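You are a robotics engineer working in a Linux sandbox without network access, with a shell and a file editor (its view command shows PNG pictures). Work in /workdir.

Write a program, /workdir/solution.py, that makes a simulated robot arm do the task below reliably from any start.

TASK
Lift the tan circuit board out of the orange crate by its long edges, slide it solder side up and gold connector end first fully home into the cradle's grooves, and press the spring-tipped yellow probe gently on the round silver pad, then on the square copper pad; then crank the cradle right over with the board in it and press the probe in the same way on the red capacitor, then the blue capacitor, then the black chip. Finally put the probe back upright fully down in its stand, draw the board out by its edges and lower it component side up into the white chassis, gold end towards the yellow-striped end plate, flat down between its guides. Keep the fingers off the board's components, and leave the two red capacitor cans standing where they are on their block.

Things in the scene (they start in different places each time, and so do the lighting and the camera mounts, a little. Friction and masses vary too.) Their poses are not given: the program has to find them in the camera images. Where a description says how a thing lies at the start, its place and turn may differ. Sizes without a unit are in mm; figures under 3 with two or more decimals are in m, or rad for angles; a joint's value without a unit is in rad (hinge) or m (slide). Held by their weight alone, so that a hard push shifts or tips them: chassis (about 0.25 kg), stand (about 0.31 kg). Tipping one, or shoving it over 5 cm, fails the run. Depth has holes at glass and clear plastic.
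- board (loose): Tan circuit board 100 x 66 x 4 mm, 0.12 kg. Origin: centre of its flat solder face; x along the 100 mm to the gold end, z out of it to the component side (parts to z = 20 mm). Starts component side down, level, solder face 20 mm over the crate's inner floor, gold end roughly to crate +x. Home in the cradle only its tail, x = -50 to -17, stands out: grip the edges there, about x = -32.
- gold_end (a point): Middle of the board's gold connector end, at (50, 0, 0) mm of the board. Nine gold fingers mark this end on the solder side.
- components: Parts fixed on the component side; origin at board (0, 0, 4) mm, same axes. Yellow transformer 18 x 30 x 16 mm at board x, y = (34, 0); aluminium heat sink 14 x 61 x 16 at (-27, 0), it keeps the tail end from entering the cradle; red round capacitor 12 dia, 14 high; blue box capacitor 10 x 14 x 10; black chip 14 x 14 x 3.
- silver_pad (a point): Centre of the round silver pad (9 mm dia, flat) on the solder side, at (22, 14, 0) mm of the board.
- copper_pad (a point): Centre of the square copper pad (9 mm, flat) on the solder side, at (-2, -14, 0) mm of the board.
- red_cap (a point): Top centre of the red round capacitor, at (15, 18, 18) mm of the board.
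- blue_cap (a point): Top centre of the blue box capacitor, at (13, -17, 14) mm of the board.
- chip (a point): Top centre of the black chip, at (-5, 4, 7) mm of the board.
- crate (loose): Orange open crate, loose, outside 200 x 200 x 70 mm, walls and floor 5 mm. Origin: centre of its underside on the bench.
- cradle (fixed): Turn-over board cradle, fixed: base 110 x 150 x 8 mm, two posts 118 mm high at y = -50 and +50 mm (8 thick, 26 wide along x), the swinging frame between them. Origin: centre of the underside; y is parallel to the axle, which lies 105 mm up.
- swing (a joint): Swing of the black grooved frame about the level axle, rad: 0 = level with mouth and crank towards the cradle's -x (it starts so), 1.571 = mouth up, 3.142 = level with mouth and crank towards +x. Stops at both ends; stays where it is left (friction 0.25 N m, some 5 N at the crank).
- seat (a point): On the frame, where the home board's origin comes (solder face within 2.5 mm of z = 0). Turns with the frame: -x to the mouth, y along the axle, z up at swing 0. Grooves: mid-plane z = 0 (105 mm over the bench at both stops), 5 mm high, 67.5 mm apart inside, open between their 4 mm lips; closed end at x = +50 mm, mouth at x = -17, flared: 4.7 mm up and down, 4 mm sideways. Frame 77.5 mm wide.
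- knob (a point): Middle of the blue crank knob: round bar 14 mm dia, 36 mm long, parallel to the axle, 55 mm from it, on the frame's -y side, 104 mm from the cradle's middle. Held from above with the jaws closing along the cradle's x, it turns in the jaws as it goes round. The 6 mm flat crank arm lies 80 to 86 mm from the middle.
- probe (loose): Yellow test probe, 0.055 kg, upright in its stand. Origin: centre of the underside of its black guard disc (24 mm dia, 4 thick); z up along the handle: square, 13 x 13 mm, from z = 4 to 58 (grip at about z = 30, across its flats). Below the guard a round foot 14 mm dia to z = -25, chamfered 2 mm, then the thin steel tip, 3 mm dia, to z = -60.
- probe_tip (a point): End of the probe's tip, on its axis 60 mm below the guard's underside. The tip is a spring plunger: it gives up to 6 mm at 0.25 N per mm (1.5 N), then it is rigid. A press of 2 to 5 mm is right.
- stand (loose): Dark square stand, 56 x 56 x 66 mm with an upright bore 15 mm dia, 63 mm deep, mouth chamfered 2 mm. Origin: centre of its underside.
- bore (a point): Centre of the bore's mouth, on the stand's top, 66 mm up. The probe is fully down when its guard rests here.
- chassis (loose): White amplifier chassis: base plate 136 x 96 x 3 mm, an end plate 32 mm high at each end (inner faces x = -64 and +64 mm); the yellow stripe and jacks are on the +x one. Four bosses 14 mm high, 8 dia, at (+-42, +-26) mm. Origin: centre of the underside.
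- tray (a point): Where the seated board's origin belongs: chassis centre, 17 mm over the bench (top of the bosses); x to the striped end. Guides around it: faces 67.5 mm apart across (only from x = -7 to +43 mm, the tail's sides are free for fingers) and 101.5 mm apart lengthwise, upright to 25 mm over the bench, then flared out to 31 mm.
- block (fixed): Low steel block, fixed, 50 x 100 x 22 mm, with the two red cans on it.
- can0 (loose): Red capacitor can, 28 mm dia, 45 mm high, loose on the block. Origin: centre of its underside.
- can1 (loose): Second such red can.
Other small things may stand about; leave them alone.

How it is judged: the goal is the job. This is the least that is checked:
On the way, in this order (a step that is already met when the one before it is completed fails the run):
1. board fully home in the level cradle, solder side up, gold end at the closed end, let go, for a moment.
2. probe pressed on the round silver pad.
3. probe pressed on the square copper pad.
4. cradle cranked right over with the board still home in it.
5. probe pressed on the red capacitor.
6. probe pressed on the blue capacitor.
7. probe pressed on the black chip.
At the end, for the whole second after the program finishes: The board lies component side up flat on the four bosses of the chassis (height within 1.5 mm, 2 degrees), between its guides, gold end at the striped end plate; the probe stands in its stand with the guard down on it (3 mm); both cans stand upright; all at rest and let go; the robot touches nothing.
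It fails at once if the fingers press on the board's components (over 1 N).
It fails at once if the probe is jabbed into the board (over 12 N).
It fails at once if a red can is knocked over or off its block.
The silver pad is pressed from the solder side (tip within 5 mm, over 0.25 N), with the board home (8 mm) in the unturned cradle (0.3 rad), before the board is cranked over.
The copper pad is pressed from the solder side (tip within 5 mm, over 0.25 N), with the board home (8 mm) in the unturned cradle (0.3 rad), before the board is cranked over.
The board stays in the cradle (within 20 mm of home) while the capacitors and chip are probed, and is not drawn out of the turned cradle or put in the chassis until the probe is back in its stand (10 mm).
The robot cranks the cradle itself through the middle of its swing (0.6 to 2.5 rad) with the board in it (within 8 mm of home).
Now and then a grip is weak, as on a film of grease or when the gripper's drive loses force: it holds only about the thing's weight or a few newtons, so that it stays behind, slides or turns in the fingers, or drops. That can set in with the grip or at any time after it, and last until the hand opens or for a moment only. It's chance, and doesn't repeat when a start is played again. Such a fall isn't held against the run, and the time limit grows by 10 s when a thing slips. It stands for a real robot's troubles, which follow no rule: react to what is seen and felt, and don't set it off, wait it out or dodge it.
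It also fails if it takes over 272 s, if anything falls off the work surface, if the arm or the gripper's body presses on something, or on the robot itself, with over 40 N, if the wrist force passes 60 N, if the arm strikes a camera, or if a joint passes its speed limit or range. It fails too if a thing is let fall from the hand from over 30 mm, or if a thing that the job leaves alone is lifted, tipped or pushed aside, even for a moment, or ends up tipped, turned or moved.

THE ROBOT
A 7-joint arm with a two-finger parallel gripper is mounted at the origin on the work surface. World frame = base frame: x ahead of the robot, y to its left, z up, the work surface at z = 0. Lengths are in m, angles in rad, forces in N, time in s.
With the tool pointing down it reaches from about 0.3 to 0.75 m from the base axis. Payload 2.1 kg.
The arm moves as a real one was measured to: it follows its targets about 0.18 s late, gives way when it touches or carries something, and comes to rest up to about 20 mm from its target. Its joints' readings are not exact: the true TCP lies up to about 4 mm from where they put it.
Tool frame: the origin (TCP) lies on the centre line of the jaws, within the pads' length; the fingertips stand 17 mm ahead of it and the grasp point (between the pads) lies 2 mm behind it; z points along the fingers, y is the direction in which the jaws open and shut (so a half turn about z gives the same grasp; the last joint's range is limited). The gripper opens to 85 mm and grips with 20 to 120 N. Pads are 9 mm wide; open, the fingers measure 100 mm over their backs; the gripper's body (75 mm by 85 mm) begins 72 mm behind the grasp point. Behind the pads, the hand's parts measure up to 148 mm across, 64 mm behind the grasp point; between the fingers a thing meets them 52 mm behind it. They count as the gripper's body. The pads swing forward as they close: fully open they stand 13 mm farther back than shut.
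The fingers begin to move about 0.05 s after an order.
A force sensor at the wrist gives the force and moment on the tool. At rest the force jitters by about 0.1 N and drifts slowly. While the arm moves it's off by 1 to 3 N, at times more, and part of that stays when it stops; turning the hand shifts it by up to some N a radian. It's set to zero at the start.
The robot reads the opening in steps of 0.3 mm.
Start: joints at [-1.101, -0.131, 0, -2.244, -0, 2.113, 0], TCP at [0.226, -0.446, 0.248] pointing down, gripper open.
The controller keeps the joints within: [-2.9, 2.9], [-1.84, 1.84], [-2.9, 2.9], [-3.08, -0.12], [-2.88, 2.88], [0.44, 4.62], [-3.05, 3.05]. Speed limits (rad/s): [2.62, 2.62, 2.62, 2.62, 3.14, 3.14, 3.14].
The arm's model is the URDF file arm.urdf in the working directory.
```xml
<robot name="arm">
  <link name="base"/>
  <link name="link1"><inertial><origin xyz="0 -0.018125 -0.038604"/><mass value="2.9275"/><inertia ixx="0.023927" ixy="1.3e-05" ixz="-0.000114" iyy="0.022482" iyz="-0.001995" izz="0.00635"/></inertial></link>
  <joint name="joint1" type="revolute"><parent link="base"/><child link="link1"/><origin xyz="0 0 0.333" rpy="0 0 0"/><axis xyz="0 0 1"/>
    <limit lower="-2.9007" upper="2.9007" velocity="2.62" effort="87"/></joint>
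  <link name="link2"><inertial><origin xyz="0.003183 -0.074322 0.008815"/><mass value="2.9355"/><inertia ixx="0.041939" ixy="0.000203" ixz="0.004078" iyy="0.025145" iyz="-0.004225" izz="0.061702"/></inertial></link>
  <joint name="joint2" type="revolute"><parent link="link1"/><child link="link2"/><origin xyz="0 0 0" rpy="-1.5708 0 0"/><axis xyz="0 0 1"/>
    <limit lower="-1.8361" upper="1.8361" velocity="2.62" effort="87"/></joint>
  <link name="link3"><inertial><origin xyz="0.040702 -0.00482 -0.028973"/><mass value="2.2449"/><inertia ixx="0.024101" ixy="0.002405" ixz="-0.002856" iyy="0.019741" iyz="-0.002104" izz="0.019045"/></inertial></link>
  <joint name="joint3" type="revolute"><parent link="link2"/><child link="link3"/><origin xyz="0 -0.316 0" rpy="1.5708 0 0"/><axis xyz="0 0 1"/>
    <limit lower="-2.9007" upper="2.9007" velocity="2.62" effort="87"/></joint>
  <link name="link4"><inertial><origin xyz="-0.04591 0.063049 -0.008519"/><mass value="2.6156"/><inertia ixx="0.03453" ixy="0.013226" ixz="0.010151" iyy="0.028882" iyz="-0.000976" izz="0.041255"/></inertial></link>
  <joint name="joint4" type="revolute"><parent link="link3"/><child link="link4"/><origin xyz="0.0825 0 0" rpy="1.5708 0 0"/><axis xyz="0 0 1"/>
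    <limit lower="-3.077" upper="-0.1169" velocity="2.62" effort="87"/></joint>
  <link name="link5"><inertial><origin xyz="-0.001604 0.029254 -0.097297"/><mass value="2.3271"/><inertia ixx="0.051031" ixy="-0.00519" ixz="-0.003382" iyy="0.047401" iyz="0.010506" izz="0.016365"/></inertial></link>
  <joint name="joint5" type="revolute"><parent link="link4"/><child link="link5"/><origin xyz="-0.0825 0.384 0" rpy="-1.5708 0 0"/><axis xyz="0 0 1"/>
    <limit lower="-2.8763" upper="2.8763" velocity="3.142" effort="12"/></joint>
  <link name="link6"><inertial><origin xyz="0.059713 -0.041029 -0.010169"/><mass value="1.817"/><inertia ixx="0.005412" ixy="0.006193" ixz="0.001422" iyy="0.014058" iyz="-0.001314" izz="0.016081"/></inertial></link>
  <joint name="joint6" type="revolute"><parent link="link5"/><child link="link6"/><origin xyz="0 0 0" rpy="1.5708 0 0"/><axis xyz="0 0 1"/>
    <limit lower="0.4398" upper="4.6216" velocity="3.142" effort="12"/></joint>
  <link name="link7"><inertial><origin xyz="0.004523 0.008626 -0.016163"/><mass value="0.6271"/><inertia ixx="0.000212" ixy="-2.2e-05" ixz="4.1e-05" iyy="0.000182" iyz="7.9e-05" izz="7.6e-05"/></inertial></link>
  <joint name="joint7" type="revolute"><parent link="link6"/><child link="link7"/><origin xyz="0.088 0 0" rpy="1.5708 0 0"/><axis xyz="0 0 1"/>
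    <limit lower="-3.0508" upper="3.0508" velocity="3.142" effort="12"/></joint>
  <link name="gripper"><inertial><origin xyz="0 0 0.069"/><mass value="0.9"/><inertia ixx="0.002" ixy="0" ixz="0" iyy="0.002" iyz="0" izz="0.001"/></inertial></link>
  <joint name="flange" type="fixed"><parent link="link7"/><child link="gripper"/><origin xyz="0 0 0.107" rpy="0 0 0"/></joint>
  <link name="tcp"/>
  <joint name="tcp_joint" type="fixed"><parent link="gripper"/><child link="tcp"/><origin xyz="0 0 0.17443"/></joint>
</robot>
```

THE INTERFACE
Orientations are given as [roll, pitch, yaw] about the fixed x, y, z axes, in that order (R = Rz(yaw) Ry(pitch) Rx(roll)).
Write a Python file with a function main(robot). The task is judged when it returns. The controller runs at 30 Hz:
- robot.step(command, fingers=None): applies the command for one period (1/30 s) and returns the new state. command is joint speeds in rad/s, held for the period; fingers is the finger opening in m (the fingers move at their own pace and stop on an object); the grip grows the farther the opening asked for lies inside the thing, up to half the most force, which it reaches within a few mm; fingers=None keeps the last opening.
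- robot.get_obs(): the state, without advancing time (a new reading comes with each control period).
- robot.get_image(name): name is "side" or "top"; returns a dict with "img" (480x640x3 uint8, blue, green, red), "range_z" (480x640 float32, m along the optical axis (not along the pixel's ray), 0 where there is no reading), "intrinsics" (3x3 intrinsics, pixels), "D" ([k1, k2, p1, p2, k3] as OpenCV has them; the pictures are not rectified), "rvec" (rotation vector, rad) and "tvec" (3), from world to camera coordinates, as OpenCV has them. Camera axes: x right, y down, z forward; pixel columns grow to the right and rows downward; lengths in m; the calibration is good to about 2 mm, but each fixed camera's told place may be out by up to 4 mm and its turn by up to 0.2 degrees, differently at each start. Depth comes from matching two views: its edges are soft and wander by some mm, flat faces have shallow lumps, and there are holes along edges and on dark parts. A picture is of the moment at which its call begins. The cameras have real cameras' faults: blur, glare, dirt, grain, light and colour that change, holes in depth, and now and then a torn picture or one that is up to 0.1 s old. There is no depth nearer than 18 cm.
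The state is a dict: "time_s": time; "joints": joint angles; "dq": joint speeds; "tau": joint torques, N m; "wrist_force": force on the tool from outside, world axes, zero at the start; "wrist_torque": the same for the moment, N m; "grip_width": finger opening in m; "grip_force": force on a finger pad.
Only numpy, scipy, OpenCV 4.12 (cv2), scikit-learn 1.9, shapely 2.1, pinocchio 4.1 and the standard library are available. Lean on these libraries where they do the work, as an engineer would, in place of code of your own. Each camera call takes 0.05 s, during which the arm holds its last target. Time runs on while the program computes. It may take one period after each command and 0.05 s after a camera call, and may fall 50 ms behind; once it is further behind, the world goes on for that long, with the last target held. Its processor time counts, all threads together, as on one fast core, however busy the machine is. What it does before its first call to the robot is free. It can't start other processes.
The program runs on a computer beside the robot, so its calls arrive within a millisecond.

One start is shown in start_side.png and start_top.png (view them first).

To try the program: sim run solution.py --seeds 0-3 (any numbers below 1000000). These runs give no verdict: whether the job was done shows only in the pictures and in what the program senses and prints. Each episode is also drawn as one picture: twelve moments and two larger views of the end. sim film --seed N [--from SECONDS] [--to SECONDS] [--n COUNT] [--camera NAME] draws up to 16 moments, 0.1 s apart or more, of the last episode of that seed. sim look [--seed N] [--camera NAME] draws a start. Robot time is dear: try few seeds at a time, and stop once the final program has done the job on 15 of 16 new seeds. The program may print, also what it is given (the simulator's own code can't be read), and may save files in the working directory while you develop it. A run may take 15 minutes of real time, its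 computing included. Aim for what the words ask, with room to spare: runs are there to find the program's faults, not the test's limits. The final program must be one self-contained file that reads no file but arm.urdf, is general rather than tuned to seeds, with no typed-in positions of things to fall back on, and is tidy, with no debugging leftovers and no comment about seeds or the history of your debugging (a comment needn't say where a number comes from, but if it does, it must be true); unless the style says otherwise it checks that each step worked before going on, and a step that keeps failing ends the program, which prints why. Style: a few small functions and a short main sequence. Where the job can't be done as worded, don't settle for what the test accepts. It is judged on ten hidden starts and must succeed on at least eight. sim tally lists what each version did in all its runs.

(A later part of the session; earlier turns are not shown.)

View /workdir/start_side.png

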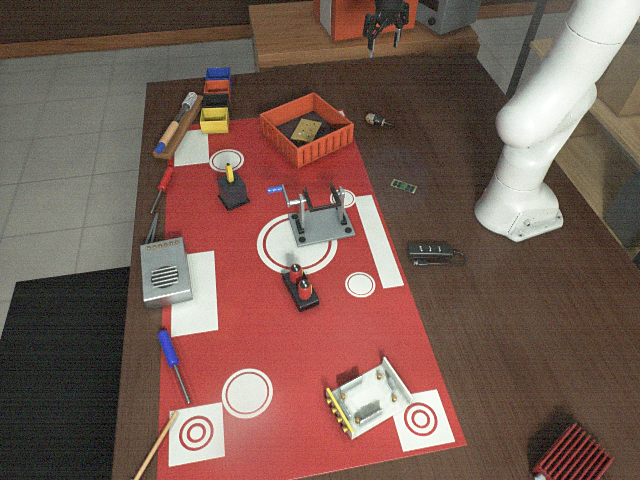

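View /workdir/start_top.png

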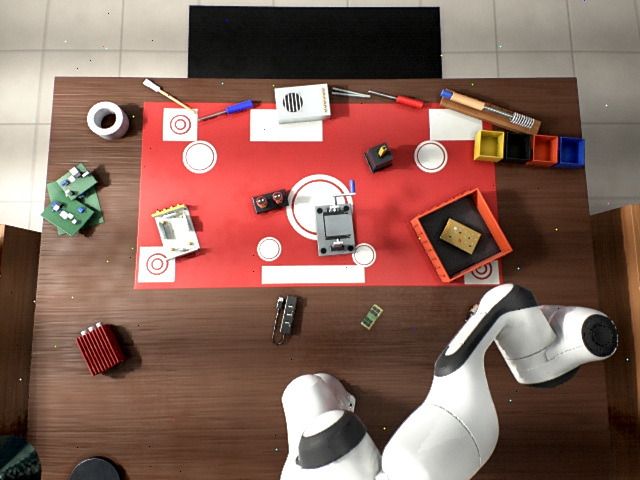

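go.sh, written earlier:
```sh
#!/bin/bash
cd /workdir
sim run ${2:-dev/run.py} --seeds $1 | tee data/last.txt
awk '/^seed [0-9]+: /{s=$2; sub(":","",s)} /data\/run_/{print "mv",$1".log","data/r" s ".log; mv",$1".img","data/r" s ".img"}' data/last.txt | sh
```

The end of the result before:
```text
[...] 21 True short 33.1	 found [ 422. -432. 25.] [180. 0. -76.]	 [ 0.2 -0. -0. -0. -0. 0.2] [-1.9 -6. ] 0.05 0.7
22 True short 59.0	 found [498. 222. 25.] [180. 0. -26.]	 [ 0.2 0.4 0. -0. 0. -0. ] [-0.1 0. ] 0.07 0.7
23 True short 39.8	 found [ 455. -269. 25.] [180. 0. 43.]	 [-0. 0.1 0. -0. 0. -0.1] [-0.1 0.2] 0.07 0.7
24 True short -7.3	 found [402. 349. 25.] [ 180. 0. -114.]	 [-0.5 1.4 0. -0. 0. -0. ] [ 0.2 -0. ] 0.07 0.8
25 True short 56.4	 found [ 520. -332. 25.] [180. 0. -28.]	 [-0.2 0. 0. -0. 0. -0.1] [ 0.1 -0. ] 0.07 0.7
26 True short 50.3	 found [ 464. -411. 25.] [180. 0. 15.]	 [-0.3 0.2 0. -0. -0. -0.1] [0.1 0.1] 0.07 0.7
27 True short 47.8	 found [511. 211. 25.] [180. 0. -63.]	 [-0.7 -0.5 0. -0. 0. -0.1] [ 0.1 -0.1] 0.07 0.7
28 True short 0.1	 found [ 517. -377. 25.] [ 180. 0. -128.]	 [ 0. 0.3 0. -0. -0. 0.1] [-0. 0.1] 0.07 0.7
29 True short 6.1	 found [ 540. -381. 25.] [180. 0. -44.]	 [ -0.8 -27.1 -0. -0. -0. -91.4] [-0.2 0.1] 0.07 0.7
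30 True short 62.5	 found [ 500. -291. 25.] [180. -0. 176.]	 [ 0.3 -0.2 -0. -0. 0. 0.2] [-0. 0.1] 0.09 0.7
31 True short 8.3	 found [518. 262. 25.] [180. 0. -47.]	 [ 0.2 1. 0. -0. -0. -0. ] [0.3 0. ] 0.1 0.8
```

```bash
cd /workdir; cat > dev/ed.py <<'E'
class Ed:
    def __init__(s,fn='solution.py'): s.fn=fn; s.s=open(fn).read()
    def rep(s,a,b):
        assert s.s.count(a)==1,(s.s.count(a),a); s.s=s.s.replace(a,b)
    def between(s,a,b,new):
        i=s.s.index(a); j=s.s.index(b,i) if b else len(s.s); s.s=s.s[:i]+new+s.s[j:]
    def save(s): open(s.fn,'w').write(s.s)
E
python3 - <<'E'
import sys; sys.path.insert(0,'dev'); from ed import Ed
e=Ed()
e.between("    def find_board(self):","    def probe_in_stand",'''    def board_guesses(self, view, other_yellow):
        """Level and sloping poses of the board, either side up, for the likeliest new tan patch in a view."""
        tan = ((yellowness(view.img) > 0.06) & ~other_yellow).astype(np.uint8)
        points = view.cloud(cv2.erode(tan, np.ones((3, 3))) > 0)
        place = spot(plan_view(points, np.full(len(points), 4 * MM)), [box(-47, 47, -30, 30, 0, 4)], 180)
        points = apply(inv(place), points)
        points = points[(np.abs(points[:, :2]) < [0.044, 0.027]).all(1)]
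        if len(points) < 60:
            return
        a, b, c = plane(points)
        slope = place @ pose(z=c, roll=np.arctan(b), pitch=-np.arctan(a))
        floor = CRATE_FLOOR if np.linalg.norm((place - self.crate_spot)[:2, 3]) < 0.1 else 0
        for side, turn in product((True, False), (pose(), pose(yaw=np.pi))):
            yield True, lying(place @ turn, floor, side)
            yield False, lying(slope @ turn, -20 if side else -6, side)

    def find_board(self):
        """Look for the board in the grooves and else anywhere within reach; its fall may have moved the chassis."""
        views = self.look_twice()
        chassis = locate(views, CHASSIS, self.chassis)
        old, new = edge_scores(views, CHASSIS, np.array([self.chassis, chassis]))
        if new > 1.1 * old:
            self.chassis = chassis
        gap = self.short_of_home(views[1])
        if gap is not None:
            self.board = self.seat() @ pose(-gap)
            return
        found = []
        for view, other_yellow in zip(views, self.other_yellow):
            for level, guess in self.board_guesses(view, other_yellow):
                parts = board_shape(guess)
                T = locate(views, parts, guess)
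                T = T if level else refine(views, parts, T)
                merit = sum(edge_scores(views, some, T[None])[0] for some in (parts[:1], parts[1:]))
                if any(board_shows(view, T) for view in views):
                    found.append((merit * (1.05 if level else 1), T))
        if not found:
            raise Failed("the board is lost from sight")
        _, self.board = max(found, key=lambda entry: entry[0])
        print("  found", np.round(self.board[:3, 3] / MM), np.round(np.degrees(pin.rpy.matrixToRpy(self.board[:3, :3].copy()))))

    def board_in_tray(self):
        """Whether the board lies level at the bosses' height, as it only can between the guides."""
        views, tray = self.look_twice(), self.tray()
        parts = board_shape(tray)
        board = refine(views, parts, locate(views, parts, tray))
        print("  final", np.round(apply(inv(tray), board[:3, 3]) / MM, 1), np.round(np.degrees(pin.log3((inv(tray) @ board)[:3, :3].copy())), 1))
        return (any(board_shows(view, board) for view in views) and board[2, 3] < tray[2, 3] + 3 * MM
                and board[2, 2] > np.cos(0.06))

''')
e.rep("from collections import deque\n","from collections import deque\nfrom itertools import product\n")
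e.rep('''    if not arm.firm():
        raise Slipped("the grip gave way as the probe was lifted")
''','''    if not arm.firm():
        arm.feel(-UP, 30 * MM, 0.025, 2.5)
        arm.release(PROBE_OPEN)
        raise Slipped("the grip gave way as the probe was lifted")
''')
e.rep('''    """How far the probe has slid and turned in the fingers, as the side camera sees it, and its pose there."""
    arm.settle()
    if arm.empty():
        raise Slipped("the probe has left the fingers")
''','''    """The probe's pose in the hand: arm.held itself, unless the side camera sees that it has slid or turned."""
    arm.settle()
''')
e.rep("    return abs(x[0]) > 4.5 * MM or abs(x[1]) > 0.06, slid(x)","    return slid(x) if abs(x[0]) > 4.5 * MM or abs(x[1]) > 0.06 else arm.held")
e.rep('''    slipped, _ = see_held_probe(arm, scene)
    if slipped:
''','''    if see_held_probe(arm, scene) is not arm.held or arm.empty():
''')
e.between('''    for _ in range(TRIES):
        held = arm.held
''','''        arm.go(moved(hand, 31''','''    for _ in range(TRIES):
        arm.rise()
        hand = seated @ inv(see_held_probe(arm, scene))
        if not arm.empty():
            arm.over(hand, max(TRAVEL_Z, hand[2, 3] + 0.129))
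            hand = seated @ inv(see_held_probe(arm, scene))
        if arm.empty():
            return
''')
e.rep('''            arm.release(PROBE_OPEN)
            return
        arm.rise()
''','''            return
''')
e.rep('''    """Put the probe fully down in its stand and let go."""''','''    """Lower the probe into its stand until the guard rests on it."""''')
e.rep('''        if arm.held is not None and not arm.empty():
            try:
                return_probe(arm, scene)
            except Slipped as trouble:
                print(trouble)
''','''        if arm.held is not None:
            return_probe(arm, scene)
''')
e.save()
E
OMP_NUM_THREADS=1 python3 dev/sc.py | paste - - - | tr -s ' ' | cut -f3 | paste - - ; dev/go.sh 6-9
```

```text
 [-0.3 0.2 -0. 0. 0. -0.1] [0. 0.] 0.09 1.2	 [ 0.3 1.5 0. -0. -0. -0.2] [0. 0.] 0.07 1.3
 [ 0. 0. -0. 0. -0. -0.] [0. 0.] 0.07 1.3	 [-0. 0.2 -0. -0. 0. 0.1] [0. 0.] 0.1 1.4
 [ 0.3 0.1 -0. 0. -0. -0.1] [0. 0.] 0.05 1.2	 [ 1.6 -1.5 -0. -0. -0. 0.1] [0. 0.] 0.05 1.3
 [-0.2 0.2 -0. 0. 0. -0.1] [0. 0.] 0.07 1.2	 [-0.3 -0.6 -0. -0. 0. -0. ] [0. 0.] 0.07 1.4
 [ 0.1 0.1 0. -0. -0. -0.2] [0. 0.] 0.07 1.3	 [ 0.4 0.2 0. -0. 0. -0.1] [0. 0.] 0.07 1.4
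 [-0.3 -0.2 -0. -0. -0. 0.1] [0. 0.] 0.1 1.2	 [-0.3 -0.2 -0. -0. 0. -0.1] [0. 0.] 0.09 1.2
 [-0.5 -0. 0. -0. -0. -0. ] [0. 0.] 0.09 1.3	 [ 0.1 0.1 0. -0. -0. -0. ] [0. 0.] 0.07 1.3
 [-0.7 0.3 0. -0. -0. 0. ] [0. 0.] 0.07 1.3	 [-0. -0. -0. -0. 0. -0.2] [0. 0.] 0.05 1.2
 [-0.4 -1.3 0. -0. -0. -0.1] [0. 0.] 0.07 1.4	 [-0.3 0.3 0. 0. -0. -0.1] [0. 0.] 0.09 1.2
 [-0.1 0.9 0. -0. -0. -0.2] [0. 0.] 0.07 1.4	 [ 1.4 -0. -0. -0. -0. 0.1] [0. 0.] 0.09 1.4
 [-0.8 0.6 0. -0. 0. 0.1] [0. 0.] 0.07 1.3	 [ 0.2 -0. -0. -0. 0. 0.2] [0. 0.] 0.05 1.3
 [ 0.1 0.4 0. -0. 0. -0. ] [0. 0.] 0.07 1.3	 [-0. 0.1 0. -0. 0. -0.1] [0. 0.] 0.07 1.2
 [-0.5 1.4 0. -0. 0. -0. ] [0. 0.] 0.07 1.3	 [-0.2 0.1 0. -0. 0. -0.1] [0. 0.] 0.07 1.3
 [-0.3 0.2 0. -0. -0. -0.1] [0. 0.] 0.07 1.2	 [-0.7 -0.5 0. -0. -0. -0.1] [0. 0.] 0.07 1.3
 [ 0. 0.3 0. -0. -0. 0.1] [0. 0.] 0.07 1.2	 [ 0. 0.1 0. -0. 0. 0.1] [0. 0.] 0.07 1.2
 [ 0.3 -0.2 -0. -0. 0. 0.2] [0. 0.] 0.09 1.3	 [ 0.2 1. 0. -0. 0. -0. ] [0. 0.] 0.1 1.4
seed 6: ran (142.63 s, 1.33 s of it while the program computed)
  peaks (forces smoothed over 0.04 s; joint_speed as a share of its limit): {'wrist_N': 12.79, 'joint_speed': 0.59}
  printed:
      15.2 offset [-1.5  1.  -1.1]
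      22.6   grip [-0.3 -0.8 -1.4]
      26.3   held [-1.6  1.2  0.1  0.5] True
      32.9   home [-32.3  -0.4  -2.8] True
      34.6   short 0.5
      46.2   probe [0.7 0.1 0.3]
      49.9   nose [ 1.5 -0.1 -0. ]
      53.9   press [0.2  3.27 1.28]
      54.6 Pressed the silver pad
      55.7   nose [ 1.8  1.4 -1. ]
      59.8   press [-0.2   3.2   0.66]
      60.5 Pressed the copper pad
      60.5   nose [ 2.2  0.1 -0.4]
      62.5   nose [ 2.  -0.8 -0.1]
      66.3   stand [0.2 0.2 0.3]
      83.5   knob top 112.39867536071947
      83.5   short 2.0
      89.2   probe [0.1 0.2 0.4]
      92.8   nose [ 1.8 -0.5  0.5]
      96.3   press [0.6  3.43 0.94]
      96.9 Pressed the red capacitor
      97.9   nose [ 1.2 -0.   0.2]
     101.6   press [0.   3.21 0.45]
     102.2 Pressed the blue capacitor
     103.2   nose [1.7 0.1 0. ]
     107.1   press [0.   3.18 0.77]
     107.8 Pressed the chip
     107.8   nose [ 1.8  0.2 -0.1]
     109.5   nose [ 2.  -0.6  0.1]
     113.5   stand [0.2 0.  0.4]
     121.7   grip [ 0.2  0.1 -0.7]
     127.8   held [ 2.3  1.8  3.3 -0.2] True
     132.9   tray [-0.   0.5  2. ]
     140.9   final [ 0.7 -0.5 -0.3] [ 1.8 -0.8 -0. ]
     140.9 Done: the board is tested and lies in the chassis
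    data/run_901969
seed 7: ran (148.75 s, 1.33 s of it while the program computed)
  peaks (forces smoothed over 0.04 s; joint_speed as a share of its limit): {'wrist_N': 16.38, 'joint_speed': 0.65}
  printed:
      15.1 offset [-2.7  0.1 -0.8]
      22.5   grip [ 0.2 -0.7 -1.2]
      27.0   held [ 1.4 -1.3 -0.3 -0.5] True
      33.5   home [-33.9  -0.2  -2.1] True
      35.2   short 0.1
      46.8   probe [-1.1 -1.1  0.4]
      51.2   nose [ 0.7 -0.8 -0.3]
      55.5   press [-0.8   3.22  0.3 ]
      56.6   nose [ 0.3 -0.6 -0.2]
      60.3   press [1.2  3.6  0.78]
      61.1 Pressed the silver pad
      62.2   nose [-0.1 -0.6 -0.4]
      66.5   press [-1.    3.31  0.61]
      67.2 Pressed the copper pad
      67.2   nose [ 0.5 -0.5 -0.6]
      69.4   nose [0.8 1.  1.7]
      73.3   stand [ 0.1 -0.2  0.4]
      90.2   knob top 112.36291408151385
      90.2   short 1.5
      96.5   probe [ 0.1 -0.2  0.4]
     100.9   nose [ 0.6 -1.1 -0.1]
     104.7   press [-1.    3.25  0.87]
     105.3 Pressed the red capacitor
     106.4   nose [-0.1  0.5 -1. ]
     110.2   press [-0.4   3.19  0.55]
     110.9 Pressed the blue capacitor
     111.8   nose [ 0.1 -0.1 -0.8]
     116.1   press [-1.4   3.18  0.77]
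     116.8 Pressed the chip
     116.8   nose [ 0.1 -1.6 -0.2]
     118.9   nose [0.6 1.  1.7]
     122.8   stand [ 0.2 -0.3  0.4]
     131.3   grip [-0.3 -0.2 -0.9]
     137.7   held [ 2.1 -0.7  0.8 -0.2] True
     142.8   tray [ 0.7  0.9 -0.7]
     147.0   final [ 0.6 -2.5 -1.4] [-1.2 -0.9  0.5]
     147.0 Done: the board is tested and lies in the chassis
    data/run_942924
seed 8: ran (193.84 s, 4.03 s of it while the program computed)
  peaks (forces smoothed over 0.04 s; joint_speed as a share of its limit): {'wrist_N': 15.47, 'joint_speed': 0.64}
  printed:
      15.2 offset [-1.4  0.9 -1. ]
      22.7   grip [ 0.8  0.3 -1.3]
      26.5   held [ 0.1 -1.   0.1  0.8] True
      33.0   home [-33.3  -0.2  -2.2] True
      34.7   short 1.5
      45.0   probe [-0.4 -1.4  0.3]
      49.5   nose [-0.4  1.  -0.1]
      53.5   press [0.   3.37 0.52]
      54.3 Pressed the silver pad
      55.4   nose [-0.5 -0.4  0.2]
      59.5   press [-0.4   3.31  0.64]
      60.3 Pressed the copper pad
      60.3   nose [-0.   0.1  0. ]
      62.4   nose [1.6 1.3 0.4]
      66.3   stand [ 0.3 -0.3  0.3]
      83.3   knob top 112.38627330011377
      83.3   short 1.3
      89.6   probe [ 0.1 -0.1  0.5]
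      94.2   nose [-0.2 -1.4  1.3]
      97.7   press [0.6  3.34 0.92]
      98.3 Pressed the red capacitor
      99.4   nose [-0.5  1.5  0.1]
     103.3   press [-0.8   3.23  1.24]
     104.0 Pressed the blue capacitor
     104.9   nose [-0.2  0.6  0.2]
     108.9   press [0.   3.28 1.16]
     109.6 Pressed the chip
     109.6   nose [-0.1  0.4  0.2]
     111.7   nose [1.8 1.4 0.3]
     115.6   stand [ 0.1 -0.2  0.5]
     123.8   grip [-0.3 -0.1 -0.8]
     129.8   held [-1.  -2.2  2.6  2.3] True
     134.9   tray [-0.3 -0.4  2. ]
     141.2   final [ 1.5 -1.6  3.2] [-7.1  0.3  0.1]
     141.2 Again: the board is not flat between the guides
     142.1   short 14.9
     142.1   found [426. 332.  20.] [180.   0. 145.]
     159.4   knob top 112.25881038427801
     165.7 Again: the fingers did not get down beside the board
     172.6   short 33.9
     172.6   found [428. 328.  25.] [168.  -4. 147.]
     183.2   grip [-0.7  5.6 -3. ]
     187.4   held [-15.1  10.7  -0.3  -1.1] True
     187.4 Again: the board moved in the fingers
     191.8   short 33.3
     191.8 Stopped: the board is lost from sight
    data/run_2011505
seed 9: ran (145.5 s, 1.3 s of it while the program computed)
  peaks (forces smoothed over 0.04 s; joint_speed as a share of its limit): {'wrist_N': 15.08, 'joint_speed': 0.64}
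  printed:
      14.3 offset [ 4.9 10.6 -0.8]
      24.3   grip [ 0.2  0.6 -1.2]
      30.6   held [ 1.1  1.3 -0.2 -0.1] True
      36.9   home [-32.5   0.9  -2. ] True
      38.6   short 1.3
      50.6   weak 23.07184249162674
      52.1   probe [ 0.5 -0.   0.5]
      55.6   nose [-0.8 -0.1 -0.1]
      59.4   press [0.2  3.31 0.53]
      60.2 Pressed the silver pad
      61.3   nose [-1.1  0.2 -0.3]
      65.4   press [-0.2   3.23  0.94]
      66.1 Pressed the copper pad
      66.2   nose [-0.6 -0.  -0.4]
      67.9   nose [ 0.6  0.3 -0.1]
      71.9   stand [0.3 0.2 0.3]
      88.6   knob top 112.33281259857765
      88.6   short 0.5
      93.9   probe [ 0.2 -0.   0.4]
      97.4   nose [-0.3 -0.9  0.2]
     101.0   press [-0.4   3.17  0.48]
     101.7 Pressed the red capacitor
     102.8   nose [-0.9  1.3 -0.9]
     106.7   press [-0.4   3.13  0.81]
     107.3 Pressed the blue capacitor
     108.3   nose [-0.7 -0.1 -0. ]
     112.2   press [0.   3.25 0.66]
     112.9 Pressed the chip
     112.9   nose [-1.2  0.  -0. ]
     114.4   nose [0.8 0.1 0.1]
     118.4   stand [0.2 0.1 0.3]
     126.3   grip [ 0.1  0.3 -0.9]
     134.9   held [-1.5  0.8  1.4  0.6] True
     139.7   tray [-0.4 -1.1 -0.2]
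     143.7   final [-0.2 -1.2 -1.2] [ 0.9  1.5 -0.9]
     143.7 Done: the board is tested and lies in the chassis
    data/run_1962523
seed 6 drawn, picture: /workdir/pics/film_46_6.png
seed 7 drawn, picture: /workdir/pics/film_46_7.png
seed 8 drawn, picture: /workdir/pics/film_46_8.png
seed 9 drawn, picture: /workdir/pics/film_46_9.png
4 run
```

```bash
cd /workdir; cat > dev/fin.py <<'E'
import sys; sys.path.insert(0,'dev'); from ov import *
o=[]
for seed in map(int,sys.argv[1:]):
    V,sc=looks(seed); W=[v for v in V if v.l['by']=='look_twice' and v.l['t']>130][:2]; T=sc.tray(); parts=board_shape(T)
    B=refine(W,parts,locate(W,parts,T))
    h=[v for v in V if v.l['by']=='see_held_board' and v.l['t']>110][0]
    o.append(np.hstack([draw(v,[(parts,X)],T[:3,3],5,38) for X in (T,B) for v in W]+[draw(h,[],h.l['hand'][:3,3],5,38)]))
cv2.imwrite('pics/t.png',np.vstack(o))
E
python3 dev/fin.py 6 7 8 9
```

View /workdir/pics/t.png

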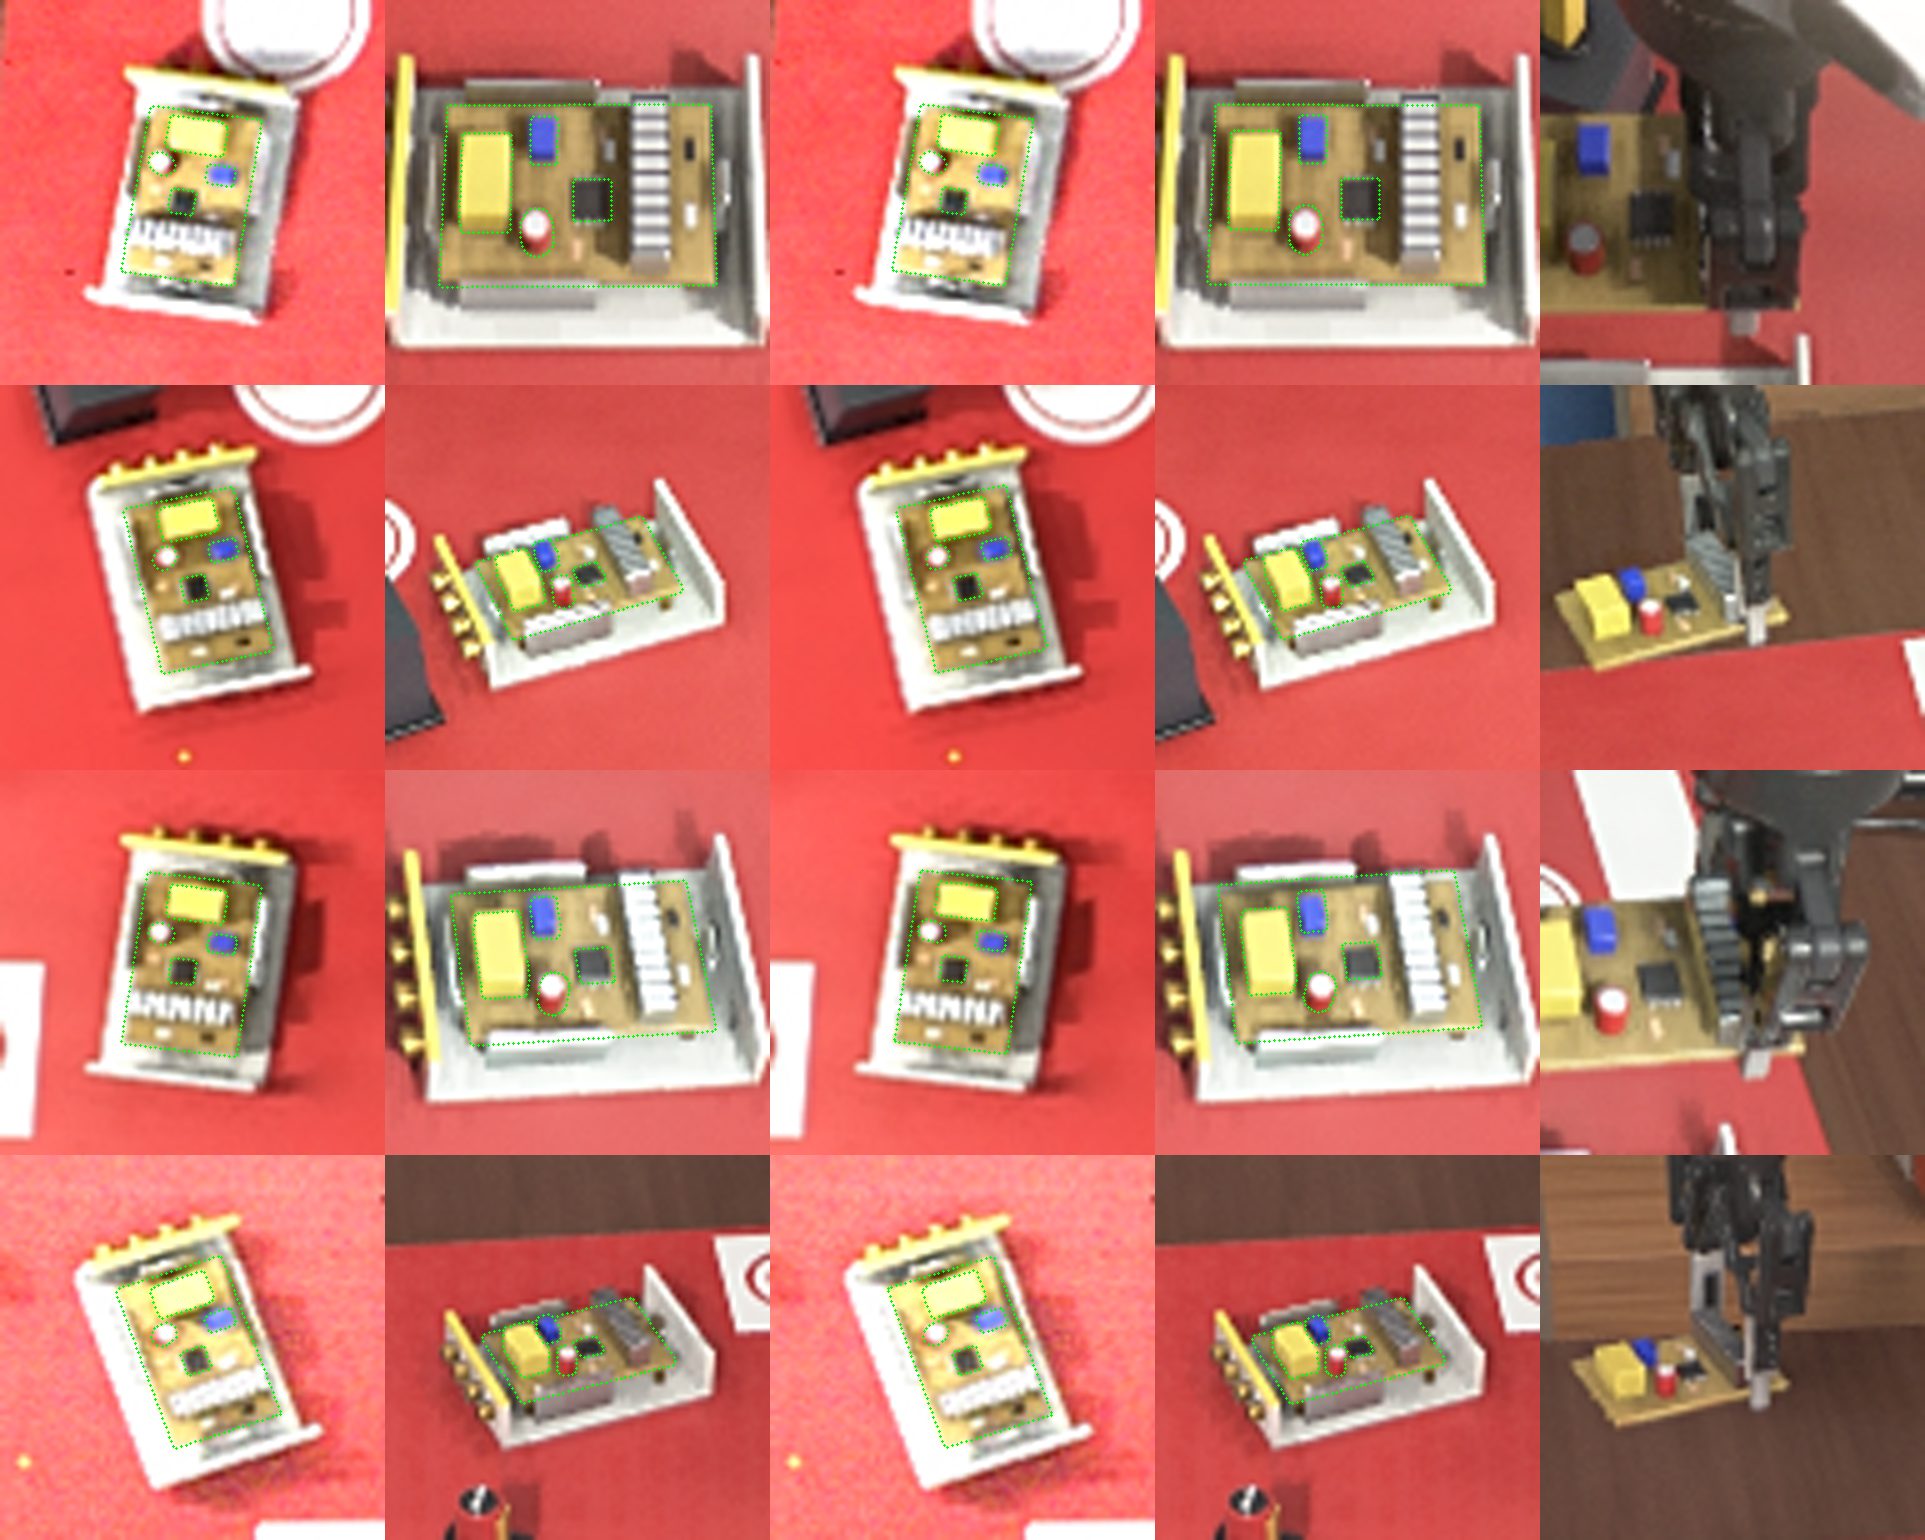

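```bash
cd /workdir; python3 - <<'E'
import sys; sys.path.insert(0,'dev'); from ed import Ed
e=Ed()
e.rep('''CRATE_FLOOR = 5
''','''TAN_AROUND_HEAT_SINK = [box(-50, -35, -33, 33, 0, 4), box(-19, 50, -33, 33, 0, 4)]
CRATE_FLOOR, BOSS_TOP = 5, 17
''')
e.rep("pose(z=17 * MM)","pose(z=BOSS_TOP * MM)")
e.between("def board_shows","def pad_evidence",'''def tan_share(view, board, xs, z):
    """The share of a patch of the board, z mm off its solder face, that the camera sees there and as tan."""
    points = apply(board, MM * np.array([(x, y, z) for x in xs for y in range(-26, 27, 4)]))
    gap = view.depth_gap(points)
    return np.mean((gap > -35 * MM) & (gap < 15 * MM) & (yellowness(view.colour(view.project(points)[None])) > 0.04))


def board_shows(view, board):
    return tan_share(view, board, range(-10, 46, 5), 0 if solder_up(board) else 4) > 0.35


def board_merit(views, board):
    """How well a pose explains the pictures: outline, marks or components, and the heat sink or its absence."""
    edge = sum(edge_scores(views, parts, board[None])[0] for parts in ([PLATE], board_shape(board)[1:]))
    band = max(tan_share(view, board, (-30, -27, -24), 0 if solder_up(board) else 20) for view in views)
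    return edge + 5 * (band if solder_up(board) else 1 - band)


''')
e.between("    def board_guesses(","    def find_board",'''    def board_guesses(self, view, other_yellow):
        """Level and sloping poses of the board, either side up, that would explain new tan patches in a view."""
        points = view.cloud((yellowness(view.img) > 0.06) & ~other_yellow)
        grid = plan_view(points, np.full(len(points), 4 * MM))
        for side, tan, turns in ((True, [PLATE], (0, np.pi)), (False, TAN_AROUND_HEAT_SINK, (0,))):
            place = spot(grid, tan, 360 / len(turns))
            on_it = apply(inv(place), points)
            on_it = on_it[(np.abs(on_it[:, :2]) < [0.046, 0.029]).all(1)]
            if len(on_it) < 60:
                continue
            a, b, c = plane(on_it)
            slope = place @ pose(z=c, roll=np.arctan(b), pitch=-np.arctan(a))
            floor = (CRATE_FLOOR * (np.linalg.norm((place - self.crate_spot)[:2, 3]) < 0.1)
                     or BOSS_TOP * (np.linalg.norm((place - self.chassis)[:2, 3]) < 0.015))
            for turn in turns:
                yield True, lying(place @ pose(yaw=turn), floor, side)
                yield False, lying(slope @ pose(yaw=turn), -20 if side else -8, side)

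''')
e.rep('''                merit = sum(edge_scores(views, some, T[None])[0] for some in (parts[:1], parts[1:]))
''','')
e.rep("found.append((merit * (1.05 if level else 1), T))","found.append((board_merit(views, T) + level, T))")
e.between("    def board_in_tray","    def probe_in_stand",'''    def board_in_tray(self):
        """Whether the board's components stand no higher than they do when it is down on the bosses."""
        views = self.look_twice()
        near = locate(views, COMPONENT_SIDE, self.tray())
        shift = fit(lambda x: [(view, COMPONENT_SIDE, moved(near, x)) for view in views], np.zeros(3), np.full(3, 0.01))
        print("  final", np.round(apply(inv(self.tray()), near[:3, 3] + shift) / MM, 1))
        return shift[2] < 3 * MM and any(board_shows(view, near) for view in views)

''')
e.between("def see_held_board","def lay_down",'''def see_held_board(arm, scene):
    """The board's pose in the hand: arm.held itself, unless the side camera sees that it has slid or drooped a little."""
    arm.settle()
    view, hand = scene.look(), arm.pose()
    parts = board_shape(hand @ arm.held)

    def slid(along, tilt, lower=0.0, across=0.0):
        return pose(along, across, lower, pitch=tilt) @ arm.held

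    rough = search([view], parts, lambda x: hand @ slid(*x), np.arange(-14, 15, 2) * MM, np.radians(np.arange(-14, 15, 2)))
    x = fit(lambda x: [(view, parts, hand @ slid(*x))], [*rough, 0, 0], np.array([0.003, 0.05, 0.001, 0.002]))
    print("  held", np.round(x * [1e3, 57.3, 1e3, 1e3], 1), round(tan_share(view, hand @ slid(*x), range(-10, 46, 5), 2), 2))
    if arm.empty() or not board_shows(view, hand @ slid(*x)) or abs(x[0]) > 9 * MM or abs(x[1]) > 0.17:
        raise Slipped("the board moved in the fingers")
    return slid(*x[:2]) if abs(x[0]) > 3.5 * MM or abs(x[1]) > 0.05 else arm.held


def carry_board(arm, scene, target):
    """Bring the board above a target pose, checking it before and after; returns the hand pose that puts it there."""
    hand = target @ inv(arm.held)
    arm.over(moved(hand, arm.goal[:3] - hand[:3, 3]))
    see_held_board(arm, scene)
    arm.over(hand)
    return target @ inv(see_held_board(arm, scene))


''')
e.rep('''    if arm.position()[2] > hand[2, 3] + 16 * MM:
        raise Slipped("the board came down on the chassis's end plate")
''','''    if arm.position()[2] > hand[2, 3] + 4.5 * MM:
        raise Slipped("the board did not go down between the guides")
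''')
e.rep('''        raise Slipped("the grip gave way as the probe was lifted")
''','''        raise Slipped("the grip gave way as the probe was lifted")
    arm.rise()
    check_held_probe(arm, scene)
''')
e.rep('''    if see_held_probe(arm, scene) is not arm.held or arm.empty():
        raise Slipped("the probe moved in the fingers")
''','''    check_held_probe(arm, scene)
''')
e.rep('''def contact_height(''','''def check_held_probe(arm, scene):
    if see_held_probe(arm, scene) is not arm.held or arm.empty():
        raise Slipped("the probe moved in the fingers")


def contact_height(''')
e.save()
E
cat > dev/fin2.py <<'E'
import sys; sys.path.insert(0,'dev'); from ov import *
for seed in map(int,sys.argv[1:]):
    V,sc=looks(seed); W=[v for v in V if v.l['by']=='look_twice' and v.l['t']>130][:2]
    if not W: continue
    sc.look_twice=lambda:W; print(seed,sc.board_in_tray()); sc.find_board(); print('   vs tray',apply(inv(sc.tray()),sc.board[:3,3])/MM)
    for v in V:
        if v.l['by']=='see_held_board' and 110<v.l['t']<140:
            H=v.l['hand']; print('   share',[round(tan_share(v,H@pose(yaw=f)@pose(z=4*MM)@pose(roll=np.pi)@pose(33*MM,0,-2*MM),range(-10,46,5),4),2) for f in (0,np.pi)])
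E
python3 dev/fin2.py 6 7 8 9
```

```text
  final [ 0.7 -0.6 -0.7]
6 True
  short 60.1
  found [584. 405.  15.] [ 2. -4. -5.]
   vs tray [ 1.5 -1.  -1.6]
   share [np.float64(0.0), np.float64(0.83)]
  final [ 0.7 -1.  -0.4]
7 True
  short 58.1
  found [ 572. -258.   24.] [ -4.  -0. -78.]
   vs tray [12.9  7.   7.3]
   share [np.float64(0.79), np.float64(0.03)]
  final [ 1.  -0.5  0.7]
8 True
  short 33.6
  found [433. 329.  17.] [ 0.  0. -5.]
   vs tray [ 1.2 -1.   0. ]
   share [np.float64(0.82), np.float64(0.0)]
  final [ 0.2  0.  -0.4]
9 True
  short 59.8
  found [ 515. -377.   17.] [ 0. -0. 16.]
   vs tray [-0.1 -0.8  0. ]
   share [np.float64(0.01), np.float64(0.67)]
```

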